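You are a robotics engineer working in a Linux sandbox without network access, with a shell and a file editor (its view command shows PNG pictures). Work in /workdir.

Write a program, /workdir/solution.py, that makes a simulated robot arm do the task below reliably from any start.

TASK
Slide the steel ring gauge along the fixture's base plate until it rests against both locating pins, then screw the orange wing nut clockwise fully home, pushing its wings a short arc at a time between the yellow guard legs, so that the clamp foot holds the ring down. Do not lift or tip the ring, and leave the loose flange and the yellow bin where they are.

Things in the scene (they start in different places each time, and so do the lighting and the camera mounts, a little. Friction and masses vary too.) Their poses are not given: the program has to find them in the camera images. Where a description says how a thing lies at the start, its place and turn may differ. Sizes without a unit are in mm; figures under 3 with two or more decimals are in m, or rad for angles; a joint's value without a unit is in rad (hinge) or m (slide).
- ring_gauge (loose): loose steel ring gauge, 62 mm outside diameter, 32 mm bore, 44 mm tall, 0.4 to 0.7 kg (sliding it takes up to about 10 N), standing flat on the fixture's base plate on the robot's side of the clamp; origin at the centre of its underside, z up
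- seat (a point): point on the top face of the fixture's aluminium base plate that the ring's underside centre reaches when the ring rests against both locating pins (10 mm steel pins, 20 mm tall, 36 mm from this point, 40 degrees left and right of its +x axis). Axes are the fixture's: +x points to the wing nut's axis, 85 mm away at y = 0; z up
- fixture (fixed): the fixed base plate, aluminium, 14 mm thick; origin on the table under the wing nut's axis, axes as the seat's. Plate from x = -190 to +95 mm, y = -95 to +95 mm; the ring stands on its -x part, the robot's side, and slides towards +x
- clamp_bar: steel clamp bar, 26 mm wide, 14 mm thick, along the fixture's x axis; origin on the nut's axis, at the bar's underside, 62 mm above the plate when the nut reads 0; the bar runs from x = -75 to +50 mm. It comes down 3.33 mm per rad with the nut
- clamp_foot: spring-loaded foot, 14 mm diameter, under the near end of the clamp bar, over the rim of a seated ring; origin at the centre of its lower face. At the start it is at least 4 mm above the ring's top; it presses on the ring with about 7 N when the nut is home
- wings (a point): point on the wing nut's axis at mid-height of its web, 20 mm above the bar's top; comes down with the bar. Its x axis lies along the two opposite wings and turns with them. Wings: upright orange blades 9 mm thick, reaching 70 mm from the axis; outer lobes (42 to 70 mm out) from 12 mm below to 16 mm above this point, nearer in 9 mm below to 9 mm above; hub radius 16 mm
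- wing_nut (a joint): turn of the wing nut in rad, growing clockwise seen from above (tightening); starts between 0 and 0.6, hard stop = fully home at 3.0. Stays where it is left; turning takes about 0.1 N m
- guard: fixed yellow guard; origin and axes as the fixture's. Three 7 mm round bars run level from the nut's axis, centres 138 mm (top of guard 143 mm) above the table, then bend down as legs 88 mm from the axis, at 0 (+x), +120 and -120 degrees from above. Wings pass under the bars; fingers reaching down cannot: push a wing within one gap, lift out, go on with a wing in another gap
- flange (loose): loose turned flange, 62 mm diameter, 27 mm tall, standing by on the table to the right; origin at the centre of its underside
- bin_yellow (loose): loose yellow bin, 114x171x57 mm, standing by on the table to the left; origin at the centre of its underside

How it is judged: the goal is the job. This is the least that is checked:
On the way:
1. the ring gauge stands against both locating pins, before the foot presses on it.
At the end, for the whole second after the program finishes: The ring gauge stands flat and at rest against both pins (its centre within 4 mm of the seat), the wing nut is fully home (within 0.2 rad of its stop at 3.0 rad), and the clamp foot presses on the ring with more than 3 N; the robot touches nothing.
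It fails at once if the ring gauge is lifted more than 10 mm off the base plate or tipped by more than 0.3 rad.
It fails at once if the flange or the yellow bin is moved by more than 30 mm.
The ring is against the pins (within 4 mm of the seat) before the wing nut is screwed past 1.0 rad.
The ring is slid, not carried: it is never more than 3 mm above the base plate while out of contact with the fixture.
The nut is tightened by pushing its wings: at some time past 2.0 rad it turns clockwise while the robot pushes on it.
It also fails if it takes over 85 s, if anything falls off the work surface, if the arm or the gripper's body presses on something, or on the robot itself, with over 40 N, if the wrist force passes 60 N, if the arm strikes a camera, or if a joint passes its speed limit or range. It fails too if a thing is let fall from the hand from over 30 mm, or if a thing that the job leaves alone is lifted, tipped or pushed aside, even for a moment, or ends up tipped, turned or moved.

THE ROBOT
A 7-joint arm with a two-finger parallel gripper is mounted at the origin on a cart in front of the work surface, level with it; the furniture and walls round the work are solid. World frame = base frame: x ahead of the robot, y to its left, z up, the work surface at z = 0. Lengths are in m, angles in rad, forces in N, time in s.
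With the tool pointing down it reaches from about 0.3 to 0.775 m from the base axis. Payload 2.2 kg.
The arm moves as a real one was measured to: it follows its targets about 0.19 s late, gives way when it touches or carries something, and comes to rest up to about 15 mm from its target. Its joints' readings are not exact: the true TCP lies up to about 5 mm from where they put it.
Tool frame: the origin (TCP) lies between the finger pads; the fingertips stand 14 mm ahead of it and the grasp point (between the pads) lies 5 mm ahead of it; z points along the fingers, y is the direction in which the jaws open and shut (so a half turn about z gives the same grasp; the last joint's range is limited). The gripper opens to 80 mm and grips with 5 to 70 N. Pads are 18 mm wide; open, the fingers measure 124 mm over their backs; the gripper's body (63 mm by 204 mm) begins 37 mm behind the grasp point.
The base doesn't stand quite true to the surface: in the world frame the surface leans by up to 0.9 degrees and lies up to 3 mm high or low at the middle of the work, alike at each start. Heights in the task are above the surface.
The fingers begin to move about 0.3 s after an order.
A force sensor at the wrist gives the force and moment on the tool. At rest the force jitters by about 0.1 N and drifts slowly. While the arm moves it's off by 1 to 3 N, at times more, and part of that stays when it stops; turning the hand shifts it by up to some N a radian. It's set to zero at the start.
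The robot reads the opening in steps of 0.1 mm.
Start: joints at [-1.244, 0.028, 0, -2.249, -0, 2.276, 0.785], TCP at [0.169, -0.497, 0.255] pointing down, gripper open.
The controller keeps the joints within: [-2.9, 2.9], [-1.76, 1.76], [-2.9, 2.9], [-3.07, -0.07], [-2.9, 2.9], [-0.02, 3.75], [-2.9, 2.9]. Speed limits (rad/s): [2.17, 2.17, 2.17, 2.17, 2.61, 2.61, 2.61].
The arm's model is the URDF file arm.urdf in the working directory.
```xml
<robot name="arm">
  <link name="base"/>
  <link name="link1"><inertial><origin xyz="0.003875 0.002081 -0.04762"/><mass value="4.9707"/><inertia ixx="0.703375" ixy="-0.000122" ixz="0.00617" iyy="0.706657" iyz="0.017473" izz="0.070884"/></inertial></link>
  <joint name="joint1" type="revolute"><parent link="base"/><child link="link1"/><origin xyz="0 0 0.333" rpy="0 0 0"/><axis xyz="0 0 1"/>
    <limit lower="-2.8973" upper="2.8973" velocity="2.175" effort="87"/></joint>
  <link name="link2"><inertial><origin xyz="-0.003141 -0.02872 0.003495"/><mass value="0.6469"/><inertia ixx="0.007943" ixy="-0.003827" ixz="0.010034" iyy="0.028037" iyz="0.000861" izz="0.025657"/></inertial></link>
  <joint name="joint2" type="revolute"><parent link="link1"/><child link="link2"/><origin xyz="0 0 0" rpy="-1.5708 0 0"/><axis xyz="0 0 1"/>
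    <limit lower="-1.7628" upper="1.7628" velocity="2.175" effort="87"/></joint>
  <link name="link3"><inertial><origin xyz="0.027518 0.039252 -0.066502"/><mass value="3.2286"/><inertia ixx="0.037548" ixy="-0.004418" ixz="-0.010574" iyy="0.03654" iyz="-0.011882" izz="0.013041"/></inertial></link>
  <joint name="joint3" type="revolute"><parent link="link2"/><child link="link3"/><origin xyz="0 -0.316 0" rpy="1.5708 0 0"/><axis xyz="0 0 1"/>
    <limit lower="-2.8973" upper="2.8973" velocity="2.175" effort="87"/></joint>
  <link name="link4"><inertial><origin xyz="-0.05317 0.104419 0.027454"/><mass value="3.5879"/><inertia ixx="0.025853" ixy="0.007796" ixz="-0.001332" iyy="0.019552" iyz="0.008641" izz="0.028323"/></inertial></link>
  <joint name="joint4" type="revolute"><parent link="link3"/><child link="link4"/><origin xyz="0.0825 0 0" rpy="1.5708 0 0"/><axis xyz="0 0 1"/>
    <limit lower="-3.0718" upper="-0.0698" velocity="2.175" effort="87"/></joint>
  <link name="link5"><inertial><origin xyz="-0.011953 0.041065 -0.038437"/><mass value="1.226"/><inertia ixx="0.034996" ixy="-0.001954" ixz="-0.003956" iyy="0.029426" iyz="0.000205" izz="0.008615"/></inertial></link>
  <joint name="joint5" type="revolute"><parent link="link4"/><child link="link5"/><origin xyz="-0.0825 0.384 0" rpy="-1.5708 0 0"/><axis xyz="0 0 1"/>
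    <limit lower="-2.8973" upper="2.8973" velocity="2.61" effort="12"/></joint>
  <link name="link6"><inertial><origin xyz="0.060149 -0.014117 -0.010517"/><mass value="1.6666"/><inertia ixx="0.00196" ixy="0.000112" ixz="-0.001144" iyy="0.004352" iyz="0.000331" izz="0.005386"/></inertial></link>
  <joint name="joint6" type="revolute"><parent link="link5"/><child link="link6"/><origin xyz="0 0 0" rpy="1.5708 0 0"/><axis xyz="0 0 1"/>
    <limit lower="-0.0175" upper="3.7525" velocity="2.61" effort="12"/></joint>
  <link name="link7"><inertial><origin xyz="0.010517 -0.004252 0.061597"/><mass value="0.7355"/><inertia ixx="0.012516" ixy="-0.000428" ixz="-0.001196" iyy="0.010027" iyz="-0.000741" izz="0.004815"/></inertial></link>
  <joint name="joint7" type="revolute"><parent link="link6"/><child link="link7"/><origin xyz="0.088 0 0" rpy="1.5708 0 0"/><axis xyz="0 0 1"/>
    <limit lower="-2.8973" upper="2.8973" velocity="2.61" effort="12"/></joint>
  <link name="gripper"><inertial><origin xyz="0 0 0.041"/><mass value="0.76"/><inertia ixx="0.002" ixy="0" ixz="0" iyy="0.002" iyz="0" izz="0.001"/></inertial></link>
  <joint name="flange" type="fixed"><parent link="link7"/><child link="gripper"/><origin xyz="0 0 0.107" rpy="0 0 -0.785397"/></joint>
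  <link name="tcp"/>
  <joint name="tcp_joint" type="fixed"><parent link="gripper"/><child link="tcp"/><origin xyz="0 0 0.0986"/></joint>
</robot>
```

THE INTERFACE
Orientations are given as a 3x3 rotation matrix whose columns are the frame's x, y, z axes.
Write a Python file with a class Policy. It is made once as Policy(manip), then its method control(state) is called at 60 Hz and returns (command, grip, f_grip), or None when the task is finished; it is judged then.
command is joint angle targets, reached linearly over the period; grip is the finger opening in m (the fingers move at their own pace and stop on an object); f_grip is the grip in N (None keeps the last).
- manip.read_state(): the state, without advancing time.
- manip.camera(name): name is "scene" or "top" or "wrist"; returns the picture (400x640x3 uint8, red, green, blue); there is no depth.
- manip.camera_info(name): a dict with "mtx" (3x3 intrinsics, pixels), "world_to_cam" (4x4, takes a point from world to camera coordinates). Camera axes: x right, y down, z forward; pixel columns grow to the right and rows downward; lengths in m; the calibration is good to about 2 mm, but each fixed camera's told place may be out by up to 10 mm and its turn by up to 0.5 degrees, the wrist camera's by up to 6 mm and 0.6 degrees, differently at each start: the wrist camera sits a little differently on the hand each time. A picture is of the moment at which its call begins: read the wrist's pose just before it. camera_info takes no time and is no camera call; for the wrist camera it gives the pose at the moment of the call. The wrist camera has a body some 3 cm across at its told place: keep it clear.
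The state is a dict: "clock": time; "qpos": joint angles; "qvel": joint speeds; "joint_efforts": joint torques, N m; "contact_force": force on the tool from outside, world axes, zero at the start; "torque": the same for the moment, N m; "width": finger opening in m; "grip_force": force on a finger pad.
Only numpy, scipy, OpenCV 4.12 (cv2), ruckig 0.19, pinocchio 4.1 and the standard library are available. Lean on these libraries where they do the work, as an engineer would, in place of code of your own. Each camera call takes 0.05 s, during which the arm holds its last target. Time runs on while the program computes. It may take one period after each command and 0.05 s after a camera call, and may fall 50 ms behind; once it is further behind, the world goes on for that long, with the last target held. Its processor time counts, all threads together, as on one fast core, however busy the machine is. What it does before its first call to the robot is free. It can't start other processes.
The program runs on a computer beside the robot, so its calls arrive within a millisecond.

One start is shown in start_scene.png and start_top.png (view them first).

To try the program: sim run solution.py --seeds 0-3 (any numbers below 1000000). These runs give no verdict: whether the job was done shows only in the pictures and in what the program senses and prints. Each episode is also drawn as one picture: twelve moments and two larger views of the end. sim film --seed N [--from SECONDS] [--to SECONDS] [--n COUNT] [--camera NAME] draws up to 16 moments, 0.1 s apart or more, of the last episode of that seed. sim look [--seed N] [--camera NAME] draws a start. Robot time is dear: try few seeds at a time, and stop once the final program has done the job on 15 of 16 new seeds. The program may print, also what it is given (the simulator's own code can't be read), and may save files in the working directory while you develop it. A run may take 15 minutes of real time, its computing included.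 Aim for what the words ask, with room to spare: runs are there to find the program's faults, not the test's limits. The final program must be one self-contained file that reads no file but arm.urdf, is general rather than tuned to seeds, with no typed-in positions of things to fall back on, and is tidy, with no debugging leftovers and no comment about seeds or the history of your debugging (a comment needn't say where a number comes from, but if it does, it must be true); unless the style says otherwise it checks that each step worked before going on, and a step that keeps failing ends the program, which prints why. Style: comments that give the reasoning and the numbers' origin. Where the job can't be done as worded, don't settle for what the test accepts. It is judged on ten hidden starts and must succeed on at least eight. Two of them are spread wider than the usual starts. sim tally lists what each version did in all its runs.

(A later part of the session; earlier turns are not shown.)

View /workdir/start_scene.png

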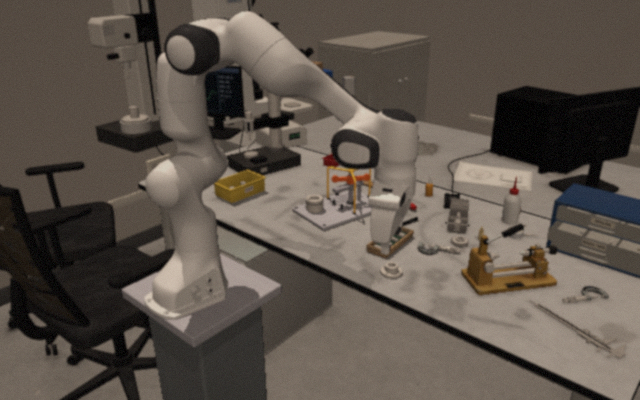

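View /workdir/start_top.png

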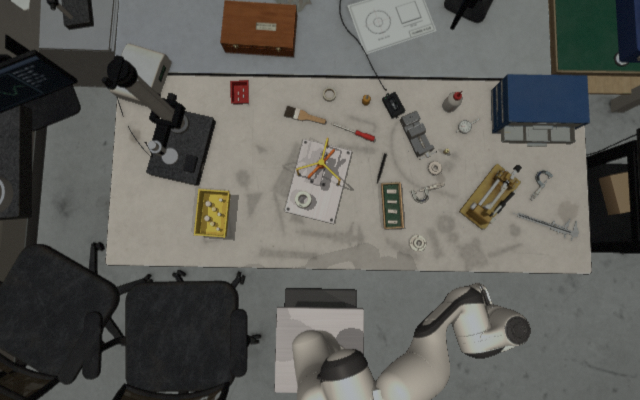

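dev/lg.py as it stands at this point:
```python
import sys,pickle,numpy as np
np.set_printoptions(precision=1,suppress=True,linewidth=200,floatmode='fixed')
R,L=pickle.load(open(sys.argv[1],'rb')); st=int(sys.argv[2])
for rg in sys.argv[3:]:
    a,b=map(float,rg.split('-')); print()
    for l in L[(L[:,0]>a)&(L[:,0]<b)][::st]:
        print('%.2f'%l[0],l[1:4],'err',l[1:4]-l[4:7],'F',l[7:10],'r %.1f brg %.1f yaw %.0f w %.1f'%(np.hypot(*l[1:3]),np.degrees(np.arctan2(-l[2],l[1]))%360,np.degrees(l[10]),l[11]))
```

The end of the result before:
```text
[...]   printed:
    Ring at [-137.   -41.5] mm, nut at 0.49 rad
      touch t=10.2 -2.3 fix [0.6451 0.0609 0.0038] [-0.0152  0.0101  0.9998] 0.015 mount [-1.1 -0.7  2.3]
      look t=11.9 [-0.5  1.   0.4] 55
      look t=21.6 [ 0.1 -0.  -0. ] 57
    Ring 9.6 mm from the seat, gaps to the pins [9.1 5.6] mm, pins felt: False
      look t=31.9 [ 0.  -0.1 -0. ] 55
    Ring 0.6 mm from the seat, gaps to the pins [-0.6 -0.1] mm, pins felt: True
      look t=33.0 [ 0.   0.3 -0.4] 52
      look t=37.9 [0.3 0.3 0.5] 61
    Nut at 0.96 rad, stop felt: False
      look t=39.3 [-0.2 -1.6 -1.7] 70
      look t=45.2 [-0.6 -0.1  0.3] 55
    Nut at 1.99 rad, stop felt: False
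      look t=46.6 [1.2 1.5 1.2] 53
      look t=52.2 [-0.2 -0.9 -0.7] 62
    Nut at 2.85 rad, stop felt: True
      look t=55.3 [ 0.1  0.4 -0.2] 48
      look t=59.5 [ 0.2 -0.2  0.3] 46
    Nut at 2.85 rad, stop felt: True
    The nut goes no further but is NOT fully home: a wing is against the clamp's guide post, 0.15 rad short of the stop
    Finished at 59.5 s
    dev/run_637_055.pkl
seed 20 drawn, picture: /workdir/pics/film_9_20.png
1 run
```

```bash
cd /workdir; python3 -c "
import pickle,numpy as np
R,L=pickle.load(open('dev/run_637_055.pkl','rb')); f=np.linalg.norm(L[:,7:10],axis=1); print(L[f.argmax(),0],f.max())"; python3 dev/lg.py dev/run_637_055.pkl 9 16-19.8 25.5-29.8
```

```text
28.0333 23.96225898838926

16.02 [-169.0  -38.0   38.7] err [-0.1 -0.3  0.5] F [ 0.8 -0.7 -0.4] r 173.2 brg 167.3 yaw 173 w 53.5
16.17 [-164.9  -37.8   38.4] err [-0.4  0.4  0.2] F [ 1.0 -0.6 -0.1] r 169.2 brg 167.1 yaw 173 w 53.5
16.32 [-163.1  -37.8   38.5] err [0.1 0.7 0.3] F [ 0.8 -0.9 -0.1] r 167.4 brg 167.0 yaw 173 w 53.5
16.47 [-163.1  -37.8   38.5] err [-0.1  0.4  0.3] F [ 0.5 -1.2 -0.2] r 167.4 brg 167.0 yaw 173 w 53.5
16.62 [-160.5  -36.5   38.3] err [-0.4 -1.0  0.1] F [ 1.7 -1.0  0.0] r 164.6 brg 167.2 yaw 173 w 53.5
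16.77 [-156.8  -33.8   38.3] err [ 0.1 -1.4  0.0] F [ 0.8 -1.8  0.3] r 160.4 brg 167.8 yaw 173 w 53.5
16.92 [-153.7  -30.2   38.3] err [-0.1 -0.8  0.0] F [ 0.8 -2.1  0.5] r 156.6 brg 168.9 yaw 173 w 53.5
17.07 [-150.3  -26.5   38.4] err [-0.1 -0.2  0.0] F [ 0.4 -1.9  1.0] r 152.7 brg 170.0 yaw 173 w 53.5
17.22 [-147.1  -23.2   38.4] err [-0.1 -0.0  0.1] F [ 0.6 -2.0  1.0] r 148.9 brg 171.0 yaw 173 w 53.5
17.37 [-143.8  -20.0   38.4] err [-0.1  0.1  0.1] F [ 0.5 -2.1  0.5] r 145.2 brg 172.1 yaw 173 w 53.5
17.52 [-140.5  -16.8   38.5] err [-0.1  0.2  0.1] F [ 0.5 -2.1  0.1] r 141.5 brg 173.2 yaw 173 w 53.5
17.67 [-137.2  -13.7   38.5] err [-0.1  0.3  0.1] F [ 0.6 -1.7  1.1] r 137.9 brg 174.3 yaw 173 w 53.5
17.82 [-133.9  -10.6   38.6] err [-0.1  0.3  0.1] F [ 0.6 -2.0  0.6] r 134.3 brg 175.5 yaw 173 w 53.5
17.97 [-130.6   -7.4   38.6] err [-0.0  0.4  0.1] F [ 0.8 -1.9  1.0] r 130.8 brg 176.7 yaw 173 w 53.5
18.12 [-127.4   -4.5   38.6] err [-0.1  0.3  0.1] F [ 0.5 -2.0  0.8] r 127.5 brg 178.0 yaw 173 w 53.5
18.27 [-124.1   -1.5   38.7] err [-0.0  0.2  0.1] F [ 0.6 -2.0  0.9] r 124.1 brg 179.3 yaw 173 w 53.5
18.42 [-120.8    1.5   38.7] err [-0.0  0.1  0.1] F [ 0.2 -1.9  0.6] r 120.8 brg 180.7 yaw 173 w 53.5
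18.57 [-118.8    3.2   38.7] err [0.4 0.3 0.1] F [ 0.5 -1.3  0.5] r 118.9 brg 181.5 yaw 173 w 53.5
18.72 [-118.8    3.2   38.7] err [ 0.1 -0.0 -0.0] F [ 0.9 -1.5  0.6] r 118.9 brg 181.5 yaw 173 w 53.5
18.87 [-121.1    3.2   38.6] err [ 1.8 -0.5 -0.8] F [ 1.7 -1.4  0.1] r 121.1 brg 181.5 yaw 173 w 53.5
19.02 [-128.7    4.3   38.9] err [ 0.8 -0.3 -1.6] F [ 1.1 -1.3 -0.2] r 128.7 brg 181.9 yaw 173 w 53.5
19.17 [-130.7    4.6   40.0] err [ 0.0 -0.2 -0.7] F [ 1.8 -0.9  0.4] r 130.8 brg 182.0 yaw 173 w 53.5
19.32 [-129.9    4.7   42.4] err [ 0.8 -0.1 -1.1] F [ 1.9 -1.7 -0.5] r 130.0 brg 182.1 yaw 173 w 53.5
19.47 [-129.6    4.5   56.0] err [ 1.2 -0.3 -1.8] F [ 0.5 -0.5 -0.9] r 129.7 brg 182.0 yaw 173 w 53.5
19.62 [-129.5    4.4   82.8] err [ 1.3 -0.4 -1.3] F [ 1.2 -2.1 -0.2] r 129.5 brg 181.9 yaw 173 w 53.5
19.77 [-130.0    4.6  113.9] err [ 0.7 -0.2 -0.1] F [ 1.4 -2.0  0.0] r 130.1 brg 182.0 yaw 173 w 53.5

25.52 [-139.9   -0.7   37.6] err [-0.1  0.2 -0.4] F [ 1.1 -0.6  0.1] r 139.9 brg 179.7 yaw 177 w 39.9
25.67 [-135.7   -1.7   38.5] err [-0.1 -0.5  0.5] F [ 1.0 -1.4 -0.1] r 135.7 brg 179.3 yaw 177 w 39.9
25.82 [-131.0   -1.8   38.6] err [ 0.1 -0.4  0.5] F [ 0.7 -1.3  0.9] r 131.0 brg 179.2 yaw 177 w 39.9
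25.97 [-128.4   -1.6   38.4] err [-0.0  0.0  0.4] F [ 1.1 -1.0  0.6] r 128.4 brg 179.3 yaw 177 w 39.9
26.12 [-128.4   -1.6   38.4] err [-0.0  0.1  0.4] F [ 0.6 -1.1  0.4] r 128.4 brg 179.3 yaw 177 w 39.9
26.27 [-128.4   -1.6   38.4] err [-0.0  0.0  0.4] F [ 0.7 -1.2  0.6] r 128.4 brg 179.3 yaw 177 w 39.9
26.42 [-127.9   -1.5   38.3] err [-0.6 -0.0  0.2] F [ 0.3 -1.1  1.1] r 127.9 brg 179.3 yaw 177 w 39.9
26.57 [-125.6   -1.3   38.2] err [-0.2  0.0  0.2] F [ 0.5 -0.9  1.0] r 125.6 brg 179.4 yaw 177 w 39.9
26.72 [-123.7   -1.1   38.1] err [-0.0  0.1  0.0] F [ 0.8 -0.8  1.2] r 123.7 brg 179.5 yaw 177 w 39.9
26.87 [-122.2   -1.0   38.0] err [-0.3  0.0 -0.0] F [-0.7 -0.6  2.0] r 122.2 brg 179.5 yaw 177 w 39.9
27.02 [-121.7   -0.7   38.2] err [-1.6  0.1  0.1] F [-1.9 -0.0  1.8] r 121.7 brg 179.6 yaw 177 w 39.9
27.17 [-120.9    0.0   38.1] err [-2.6  0.7  0.1] F [-3.9  0.4  2.9] r 120.9 brg 180.0 yaw 177 w 39.9
27.32 [-120.5    0.2   38.2] err [-4.0  0.7  0.1] F [-6.2  0.3  3.9] r 120.5 brg 180.1 yaw 177 w 39.9
27.47 [-119.8    0.7   38.2] err [-5.1  1.1  0.2] F [-8.6  1.6  5.0] r 119.9 brg 180.4 yaw 177 w 39.9
27.62 [-118.7    1.8   38.2] err [-5.8  1.9  0.2] F [-10.8   2.6   5.9] r 118.7 brg 180.8 yaw 177 w 39.9
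27.77 [-115.0    3.4   38.2] err [-3.8  3.4  0.1] F [-14.2   3.0  11.1] r 115.0 brg 181.7 yaw 177 w 40.1
27.92 [-115.3    4.1   38.2] err [-5.1  3.7  0.2] F [-17.6   2.9  11.9] r 115.3 brg 182.0 yaw 177 w 40.1
28.07 [-115.6    4.9   38.2] err [-5.5  0.9  0.1] F [-18.9   0.2  13.7] r 115.7 brg 182.4 yaw 177 w 40.1
28.22 [-115.9    5.2   38.2] err [-5.7  0.2  0.2] F [-16.7   0.8  11.7] r 116.0 brg 182.6 yaw 177 w 40.1
28.37 [-115.9    4.9   38.2] err [-5.8  3.1  0.2] F [-14.7   4.0  10.3] r 116.0 brg 182.4 yaw 177 w 40.1
28.52 [-116.0    4.4   38.2] err [-5.8  7.1  0.2] F [-15.2   7.9   9.9] r 116.1 brg 182.2 yaw 177 w 40.1
28.67 [-116.0    4.3   38.2] err [-5.8  9.2  0.2] F [-15.9   8.7  10.1] r 116.1 brg 182.1 yaw 177 w 40.1
28.82 [-116.0    4.4   38.2] err [-5.9  7.4  0.2] F [-15.9   6.5  10.2] r 116.1 brg 182.2 yaw 177 w 40.1
28.97 [-116.0    4.5   38.2] err [0.0 0.0 0.0] F [-15.7   5.3  10.3] r 116.1 brg 182.2 yaw 178 w 40.1
29.12 [-117.3    5.0   38.2] err [-0.3  0.5 -0.2] F [ 0.5 -0.3  0.3] r 117.4 brg 182.5 yaw 178 w 40.1
29.27 [-122.5    5.0   37.6] err [ 0.8  0.0 -1.9] F [ 1.4 -1.3 -0.5] r 122.6 brg 182.3 yaw 178 w 39.9
29.42 [-126.9    5.6   39.4] err [ 1.0  0.3 -0.8] F [ 0.9 -0.6  0.2] r 127.0 brg 182.5 yaw 178 w 39.9
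29.57 [-127.2    5.1   39.9] err [ 0.7 -0.1 -0.7] F [ 1.3 -1.2 -0.4] r 127.4 brg 182.3 yaw 178 w 39.9
29.72 [-126.9    5.0   46.2] err [ 1.1 -0.2 -1.5] F [ 1.3 -1.2 -1.2] r 127.0 brg 182.3 yaw 178 w 39.9
```

```bash
cd /workdir; sim film --seed 20 --from 26.6 --to 30.6 --n 9 --camera wrist; sim film --seed 20 --from 27.2 --to 29.4 --n 4 --camera scene
```

```text
picture: /workdir/pics/part_2_20.png
picture: /workdir/pics/part_3_20.png
```

View /workdir/pics/part_2_20.png

View /workdir/pics/part_3_20.png

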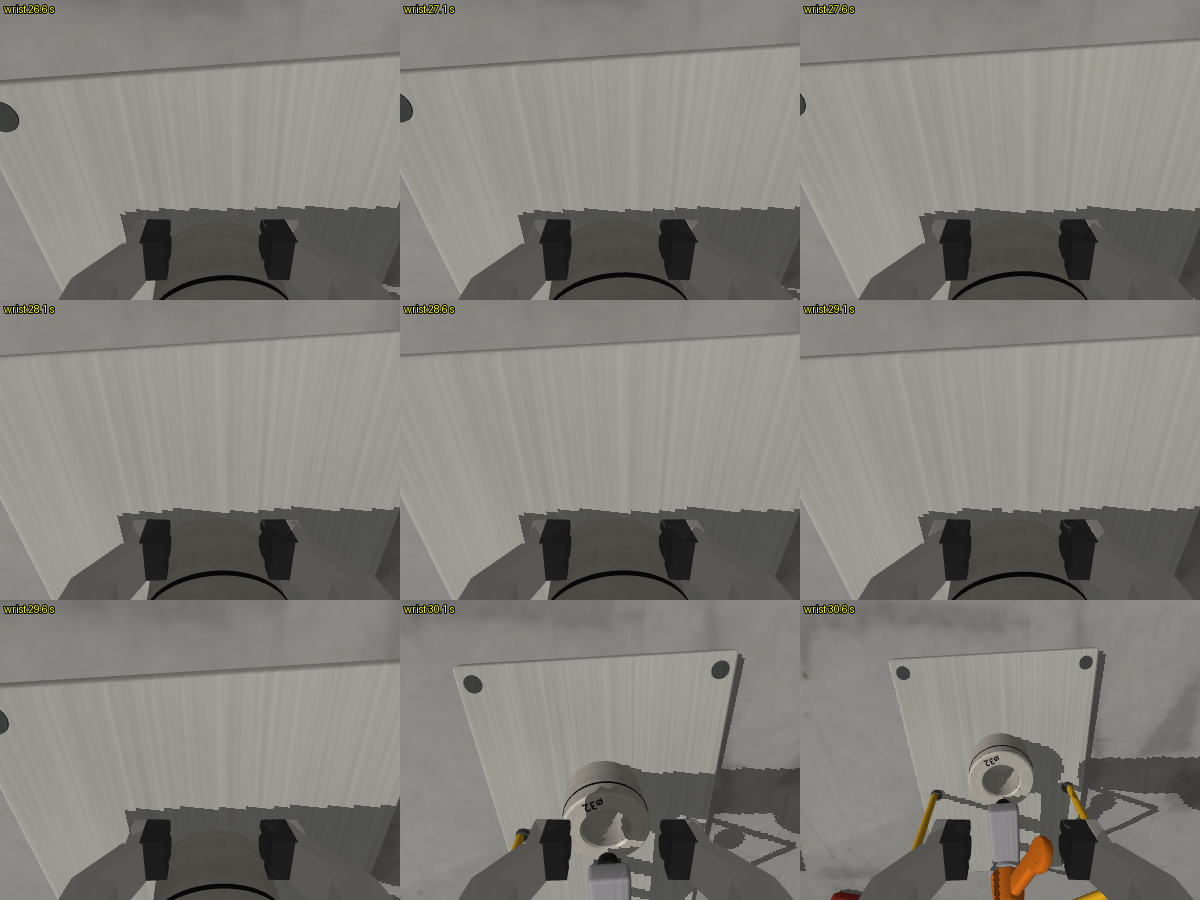

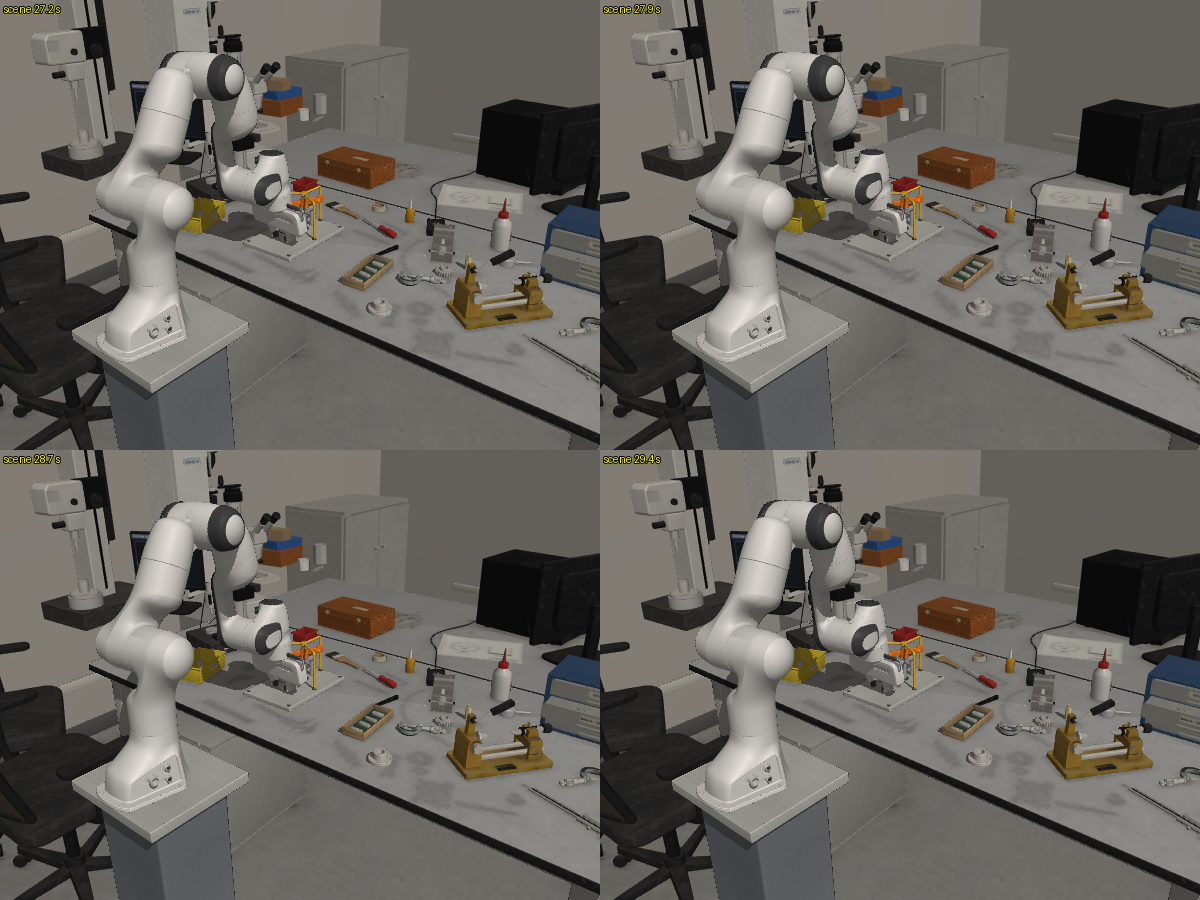

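```bash
cd /workdir; md5sum solution.py; sim run solution.py --seeds 1000-1007
```

```text
00f0e3191a8e709bae6b842087b2ed4a  solution.py
seed 1000: ran (53.18 s, 0.38 s of it while the program computed)
  peaks (forces smoothed over 0.04 s; joint_speed as a share of its limit): {'wrist_N': 23.11, 'joint_speed': 0.74}
  printed:
    Ring at [-123.  -13.] mm, nut at 0.12 rad
    Ring 1.0 mm from the seat, gaps to the pins [-0.8 -0.8] mm, pins felt: True
    Nut at 0.96 rad, stop felt: False
    Nut at 1.98 rad, stop felt: False
    Nut at 2.85 rad, stop felt: True
    Nut at 2.85 rad, stop felt: True
    The nut goes no further but is NOT fully home: a wing is against the clamp's guide post, 0.15 rad short of the stop
    Finished at 51.8 s
seed 1001: ran (52.98 s, 0.45 s of it while the program computed)
  peaks (forces smoothed over 0.04 s; joint_speed as a share of its limit): {'wrist_N': 20.05, 'joint_speed': 0.7}
  printed:
    Ring at [-136.5   25. ] mm, nut at 0.22 rad
    Ring 1.3 mm from the seat, gaps to the pins [-1.3 -0.6] mm, pins felt: True
    Nut at 0.96 rad, stop felt: False
    Nut at 1.99 rad, stop felt: False
    Nut at 2.85 rad, stop felt: True
    Nut at 2.84 rad, stop felt: True
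    The nut goes no further but is NOT fully home: a wing is against the clamp's guide post, 0.16 rad short of the stop
    Finished at 51.6 s
seed 1002: ran (54.31 s, 0.53 s of it while the program computed)
  peaks (forces smoothed over 0.04 s; joint_speed as a share of its limit): {'wrist_N': 20.03, 'joint_speed': 0.76}
  printed:
    Ring at [-132.5   12.5] mm, nut at -0.00 rad
    Ring 1.8 mm from the seat, gaps to the pins [-1.5 -1.2] mm, pins felt: True
    Nut at 0.97 rad, stop felt: False
    Nut at 2.00 rad, stop felt: False
    Nut at 2.85 rad, stop felt: True
    Nut at 2.85 rad, stop felt: True
    The nut goes no further but is NOT fully home: a wing is against the clamp's guide post, 0.15 rad short of the stop
    Finished at 53.0 s
seed 1003: ran (53.62 s, 0.37 s of it while the program computed)
  peaks (forces smoothed over 0.04 s; joint_speed as a share of its limit): {'wrist_N': 23.38, 'joint_speed': 0.72}
  printed:
    Ring at [-137.   19.] mm, nut at 0.32 rad
    Ring 1.1 mm from the seat, gaps to the pins [-1.1 -0.4] mm, pins felt: True
    Nut at 0.96 rad, stop felt: False
    Nut at 1.99 rad, stop felt: False
    Nut at 2.85 rad, stop felt: True
    Nut at 2.84 rad, stop felt: True
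    The nut goes no further but is NOT fully home: a wing is against the clamp's guide post, 0.16 rad short of the stop
    Finished at 52.3 s
seed 1004: ran (53.53 s, 0.38 s of it while the program computed)
  peaks (forces smoothed over 0.04 s; joint_speed as a share of its limit): {'wrist_N': 20.23, 'joint_speed': 0.73}
  printed:
    Ring at [-140.5   46. ] mm, nut at 0.47 rad
    Ring 1.2 mm from the seat, gaps to the pins [-1.2  0.1] mm, pins felt: True
    Nut at 0.96 rad, stop felt: False
    Nut at 1.98 rad, stop felt: False
    Nut at 2.85 rad, stop felt: True
    Nut at 2.84 rad, stop felt: True
    The nut goes no further but is NOT fully home: a wing is against the clamp's guide post, 0.16 rad short of the stop
    Finished at 52.2 s
seed 1005: ran (52.68 s, 0.41 s of it while the program computed)
  peaks (forces smoothed over 0.04 s; joint_speed as a share of its limit): {'wrist_N': 20.82, 'joint_speed': 0.73}
  printed:
    Ring at [-124.5  -13. ] mm, nut at 0.45 rad
    Ring 2.0 mm from the seat, gaps to the pins [-1.9  0.1] mm, pins felt: True
    Nut at 0.97 rad, stop felt: False
    Nut at 2.00 rad, stop felt: False
    Nut at 2.86 rad, stop felt: True
    Nut at 2.85 rad, stop felt: True
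    The nut goes no further but is NOT fully home: a wing is against the clamp's guide post, 0.15 rad short of the stop
    Finished at 51.3 s
seed 1006: ran (53.55 s, 0.37 s of it while the program computed)
  peaks (forces smoothed over 0.04 s; joint_speed as a share of its limit): {'wrist_N': 19.23, 'joint_speed': 0.75}
  printed:
    Ring at [-136.5  -27.5] mm, nut at 0.24 rad
    Ring 0.8 mm from the seat, gaps to the pins [-0.7  0.3] mm, pins felt: True
    Nut at 0.97 rad, stop felt: False
    Nut at 2.00 rad, stop felt: False
    Nut at 2.85 rad, stop felt: True
    Nut at 2.85 rad, stop felt: True
    The nut goes no further but is NOT fully home: a wing is against the clamp's guide post, 0.15 rad short of the stop
    Finished at 52.2 s
seed 1007: ran (52.58 s, 0.41 s of it while the program computed)
  peaks (forces smoothed over 0.04 s; joint_speed as a share of its limit): {'wrist_N': 19.0, 'joint_speed': 0.76}
  printed:
    Ring at [-120.5   31.5] mm, nut at 0.36 rad
    Ring 1.5 mm from the seat, gaps to the pins [-1.4  0.3] mm, pins felt: True
    Nut at 0.97 rad, stop felt: False
    Nut at 2.00 rad, stop felt: False
    Nut at 2.85 rad, stop felt: True
    Nut at 2.85 rad, stop felt: True
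    The nut goes no further but is NOT fully home: a wing is against the clamp's guide post, 0.15 rad short of the stop
    Finished at 51.2 s
seed 1000 drawn, picture: /workdir/pics/film_17_1000.png
seed 1001 drawn, picture: /workdir/pics/film_17_1001.png
seed 1002 drawn, picture: /workdir/pics/film_17_1002.png
seed 1003 drawn, picture: /workdir/pics/film_17_1003.png
seed 1004 drawn, picture: /workdir/pics/film_17_1004.png
seed 1005 drawn, picture: /workdir/pics/film_17_1005.png
seed 1006 drawn, picture: /workdir/pics/film_17_1006.png
seed 1007 drawn, picture: /workdir/pics/film_17_1007.png
8 run
```

```bash
cd /workdir; sim run solution.py --seeds 1008-1015 | grep -v -E "drawn|Nut at (0|1|2.0)"; python3 -c "
import cv2,numpy as np,glob
I=[cv2.imread(glob.glob(f'pics/film_*_{s}.png')[0]) for s in range(1000,1016)]
W=[cv2.convertScaleAbs(cv2.resize(i[675:,:600],(448,336),interpolation=cv2.INTER_AREA),alpha=1.4) for i in I]
cv2.imwrite('m.png',np.vstack([np.hstack(W[k:k+4]) for k in range(0,16,4)]))"
```

View /workdir/m.png

```text
seed 1008: ran (54.45 s, 0.45 s of it while the program computed)
  peaks (forces smoothed over 0.04 s; joint_speed as a share of its limit): {'wrist_N': 18.81, 'joint_speed': 0.72}
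  printed:
    Ring at [-135.5   37.5] mm, nut at 0.25 rad
    Ring 1.8 mm from the seat, gaps to the pins [-1.8 -0.1] mm, pins felt: True
    Nut at 2.85 rad, stop felt: True
    Nut at 2.85 rad, stop felt: True
    The nut goes no further but is NOT fully home: a wing is against the clamp's guide post, 0.15 rad short of the stop
    Finished at 53.1 s
seed 1009: ran (52.55 s, 0.35 s of it while the program computed)
  peaks (forces smoothed over 0.04 s; joint_speed as a share of its limit): {'wrist_N': 20.95, 'joint_speed': 0.76}
  printed:
    Ring at [-126.5   -1.5] mm, nut at 0.46 rad
    Ring 1.5 mm from the seat, gaps to the pins [-1.4 -0.4] mm, pins felt: True
    Nut at 2.85 rad, stop felt: True
    Nut at 2.85 rad, stop felt: True
    The nut goes no further but is NOT fully home: a wing is against the clamp's guide post, 0.15 rad short of the stop
    Finished at 51.2 s
seed 1010: ran (53.16 s, 0.46 s of it while the program computed)
  peaks (forces smoothed over 0.04 s; joint_speed as a share of its limit): {'wrist_N': 19.7, 'joint_speed': 0.73}
  printed:
    Ring at [-123.5  -31. ] mm, nut at 0.43 rad
    Ring 1.3 mm from the seat, gaps to the pins [-0.9 -0.9] mm, pins felt: True
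    Nut at 2.86 rad, stop felt: True
    Nut at 2.85 rad, stop felt: True
    The nut goes no further but is NOT fully home: a wing is against the clamp's guide post, 0.15 rad short of the stop
    Finished at 51.8 s
seed 1011: ran (43.58 s, 0.46 s of it while the program computed)
  peaks (forces smoothed over 0.04 s; joint_speed as a share of its limit): {'wrist_N': 20.98, 'joint_speed': 0.67}
  printed:
    Ring at [-139.    18.5] mm, nut at 0.15 rad
    Ring 13.5 mm from the seat, gaps to the pins [ 7.  13.3] mm, pins felt: True
    Ring 13.5 mm from the seat, gaps to the pins [ 7.1 13.2] mm, pins felt: True
    Ring 13.2 mm from the seat, gaps to the pins [ 7.3 12.9] mm, pins felt: True
    Giving up at 42.2 s: the ring will not seat against the pins
seed 1012: ran (53.19 s, 0.51 s of it while the program computed)
  peaks (forces smoothed over 0.04 s; joint_speed as a share of its limit): {'wrist_N': 18.9, 'joint_speed': 0.72}
  printed:
    Ring at [-125.5   29. ] mm, nut at 0.19 rad
    Ring 0.9 mm from the seat, gaps to the pins [-0.9 -0.2] mm, pins felt: True
    Nut at 2.85 rad, stop felt: True
    Nut at 2.85 rad, stop felt: True
    The nut goes no further but is NOT fully home: a wing is against the clamp's guide post, 0.15 rad short of the stop
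    Finished at 51.8 s
seed 1013: ran (54.99 s, 0.53 s of it while the program computed)
  peaks (forces smoothed over 0.04 s; joint_speed as a share of its limit): {'wrist_N': 19.31, 'joint_speed': 0.73}
  printed:
    Ring at [-138.5  -34.5] mm, nut at 0.57 rad
    Ring 0.8 mm from the seat, gaps to the pins [-0.7 -0.4] mm, pins felt: True
    Nut at 2.86 rad, stop felt: True
    Nut at 2.84 rad, stop felt: True
    The nut goes no further but is NOT fully home: a wing is against the clamp's guide post, 0.16 rad short of the stop
    Finished at 53.6 s
seed 1014: ran (53.13 s, 0.47 s of it while the program computed)
  peaks (forces smoothed over 0.04 s; joint_speed as a share of its limit): {'wrist_N': 25.16, 'joint_speed': 0.74}
  printed:
    Ring at [-119.5  -11. ] mm, nut at 0.32 rad
    Ring 1.3 mm from the seat, gaps to the pins [-1.3 -0.6] mm, pins felt: True
    Nut at 2.85 rad, stop felt: True
    Nut at 2.84 rad, stop felt: True
    The nut goes no further but is NOT fully home: a wing is against the clamp's guide post, 0.16 rad short of the stop
    Finished at 51.8 s
seed 1015: ran (8.07 s, 0.37 s of it while the program computed)
  peaks (forces smoothed over 0.04 s; joint_speed as a share of its limit): {'wrist_N': 0.98, 'joint_speed': 0.67}
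  printed:
    Giving up at 6.5 s: cannot see the ring
8 run
```

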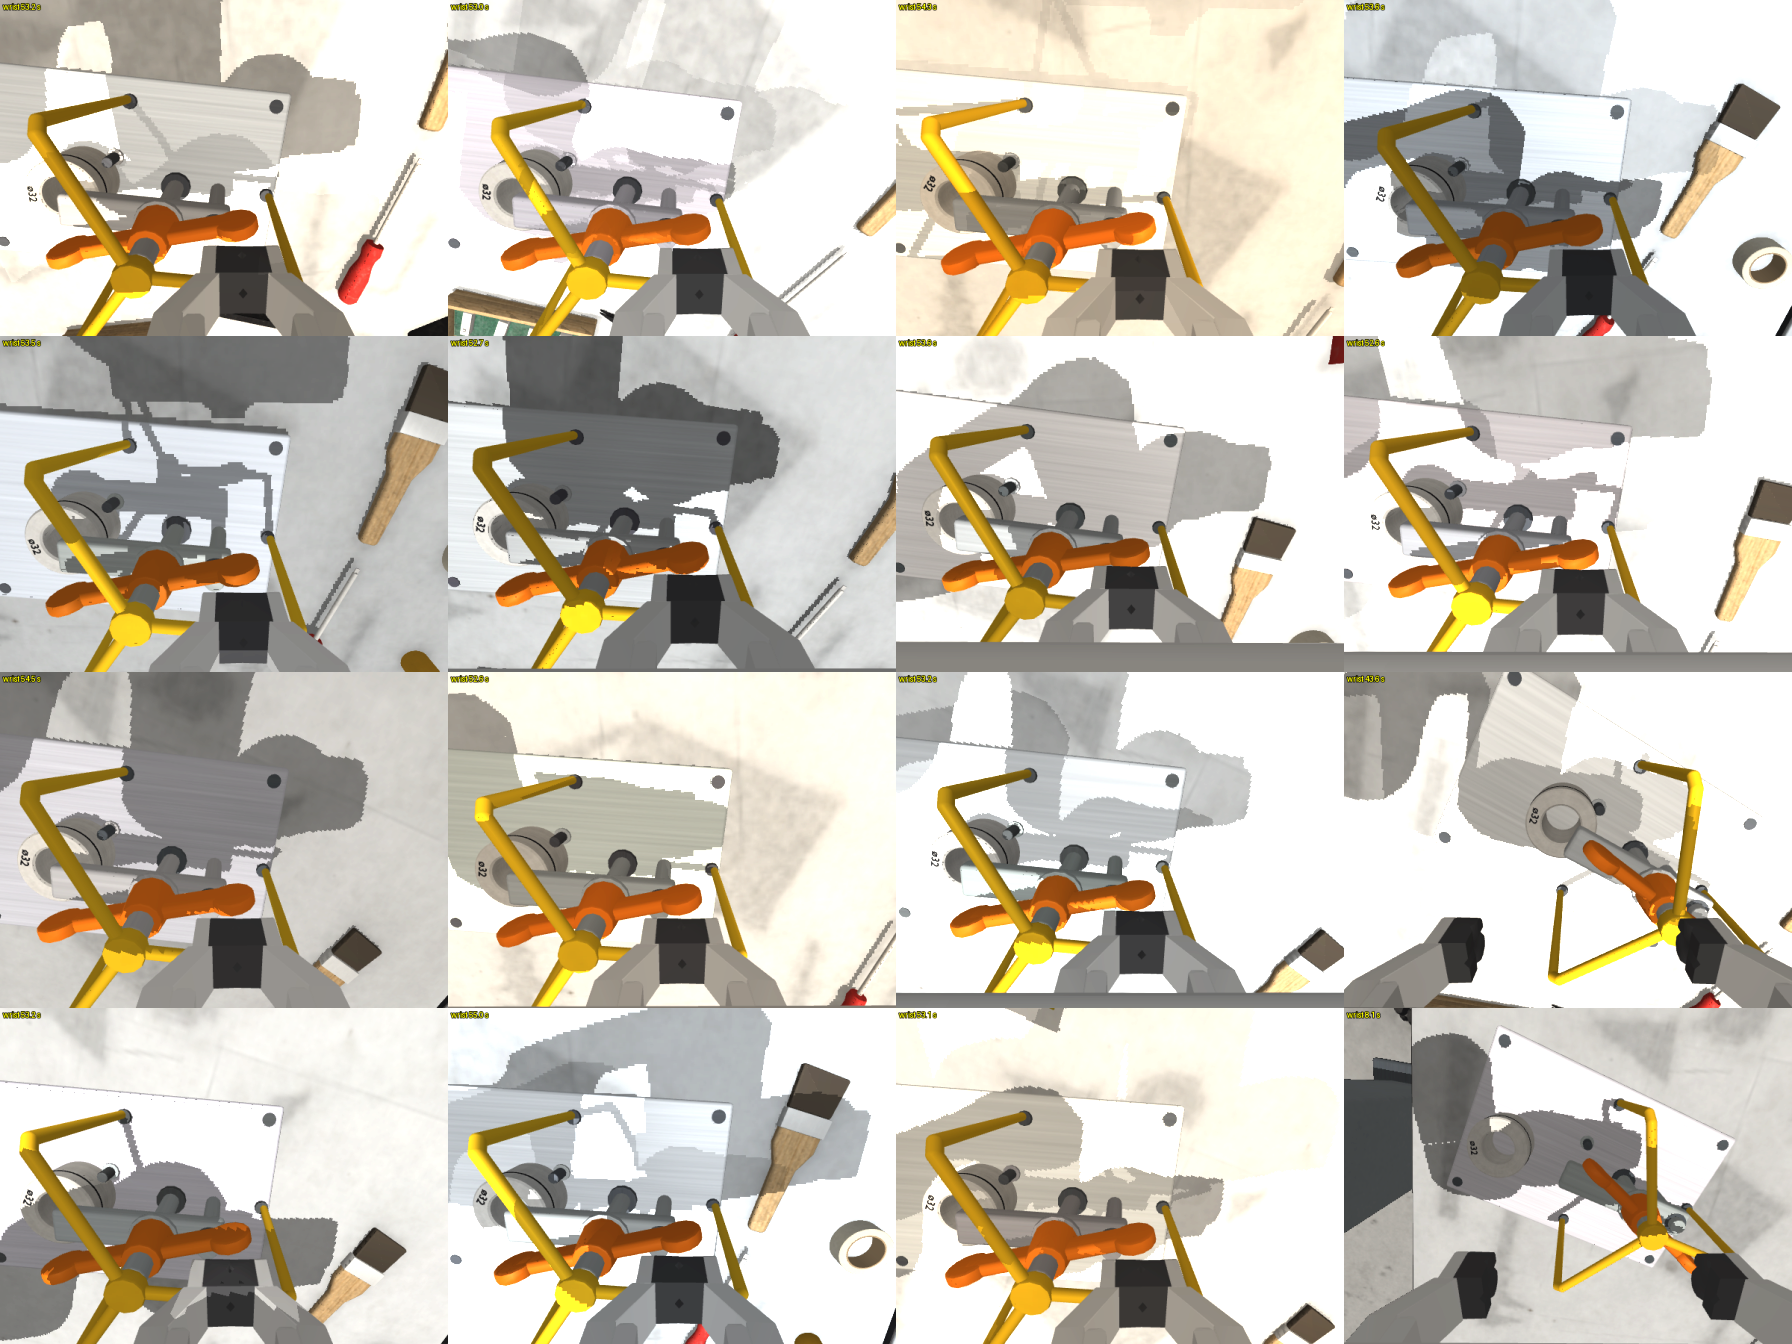

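```bash
cd /workdir; cat > dev/exp.py <<'E'

_Q=Policy
class Policy(_Q):
    def job(s):
        ring,turn=yield from s.survey(); yield from s.touch_guard(); yield from s.look_over_plate()
        yield from s.slide_ring(ring); yield from s.look_over_plate()
        for p,y in (([-.075,0,.2],2.7),([-.11,0,.19],1.57),([-.11,0,.19],.8)):
            yield from s.move(s.at(p,y)); yield from s.settle(); s.take_view()
E
cat solution.py dev/tail.py dev/exp.py > dev/d.py; sim run dev/d.py --seeds 1011,1015
```

```text
seed 1011: ran (27.62 s, 0.46 s of it while the program computed)
  peaks (forces smoothed over 0.04 s; joint_speed as a share of its limit): {'wrist_N': 20.98, 'joint_speed': 0.68}
  printed:
    Ring at [-139.    18.5] mm, nut at 0.15 rad
      touch t=9.7 17.4 fix [0.6497 0.0328 0.0021] [-0.0377  0.0044  0.9993] -0.253 mount [  5.4  -4.2 -17.4]
      look t=11.3 [6.1 0.1 2.3] 30
      look t=22.4 [-0.9 -0.5 -0.4] 30
    dev/run_655_040.pkl
seed 1015: ran (8.07 s, 0.37 s of it while the program computed)
  peaks (forces smoothed over 0.04 s; joint_speed as a share of its limit): {'wrist_N': 0.99, 'joint_speed': 0.67}
  printed:
    Giving up at 6.6 s: cannot see the ring
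    dev/run_535_124.pkl
seed 1011 drawn, picture: /workdir/pics/film_27_1011.png
seed 1015 drawn, picture: /workdir/pics/film_27_1015.png
2 run
```

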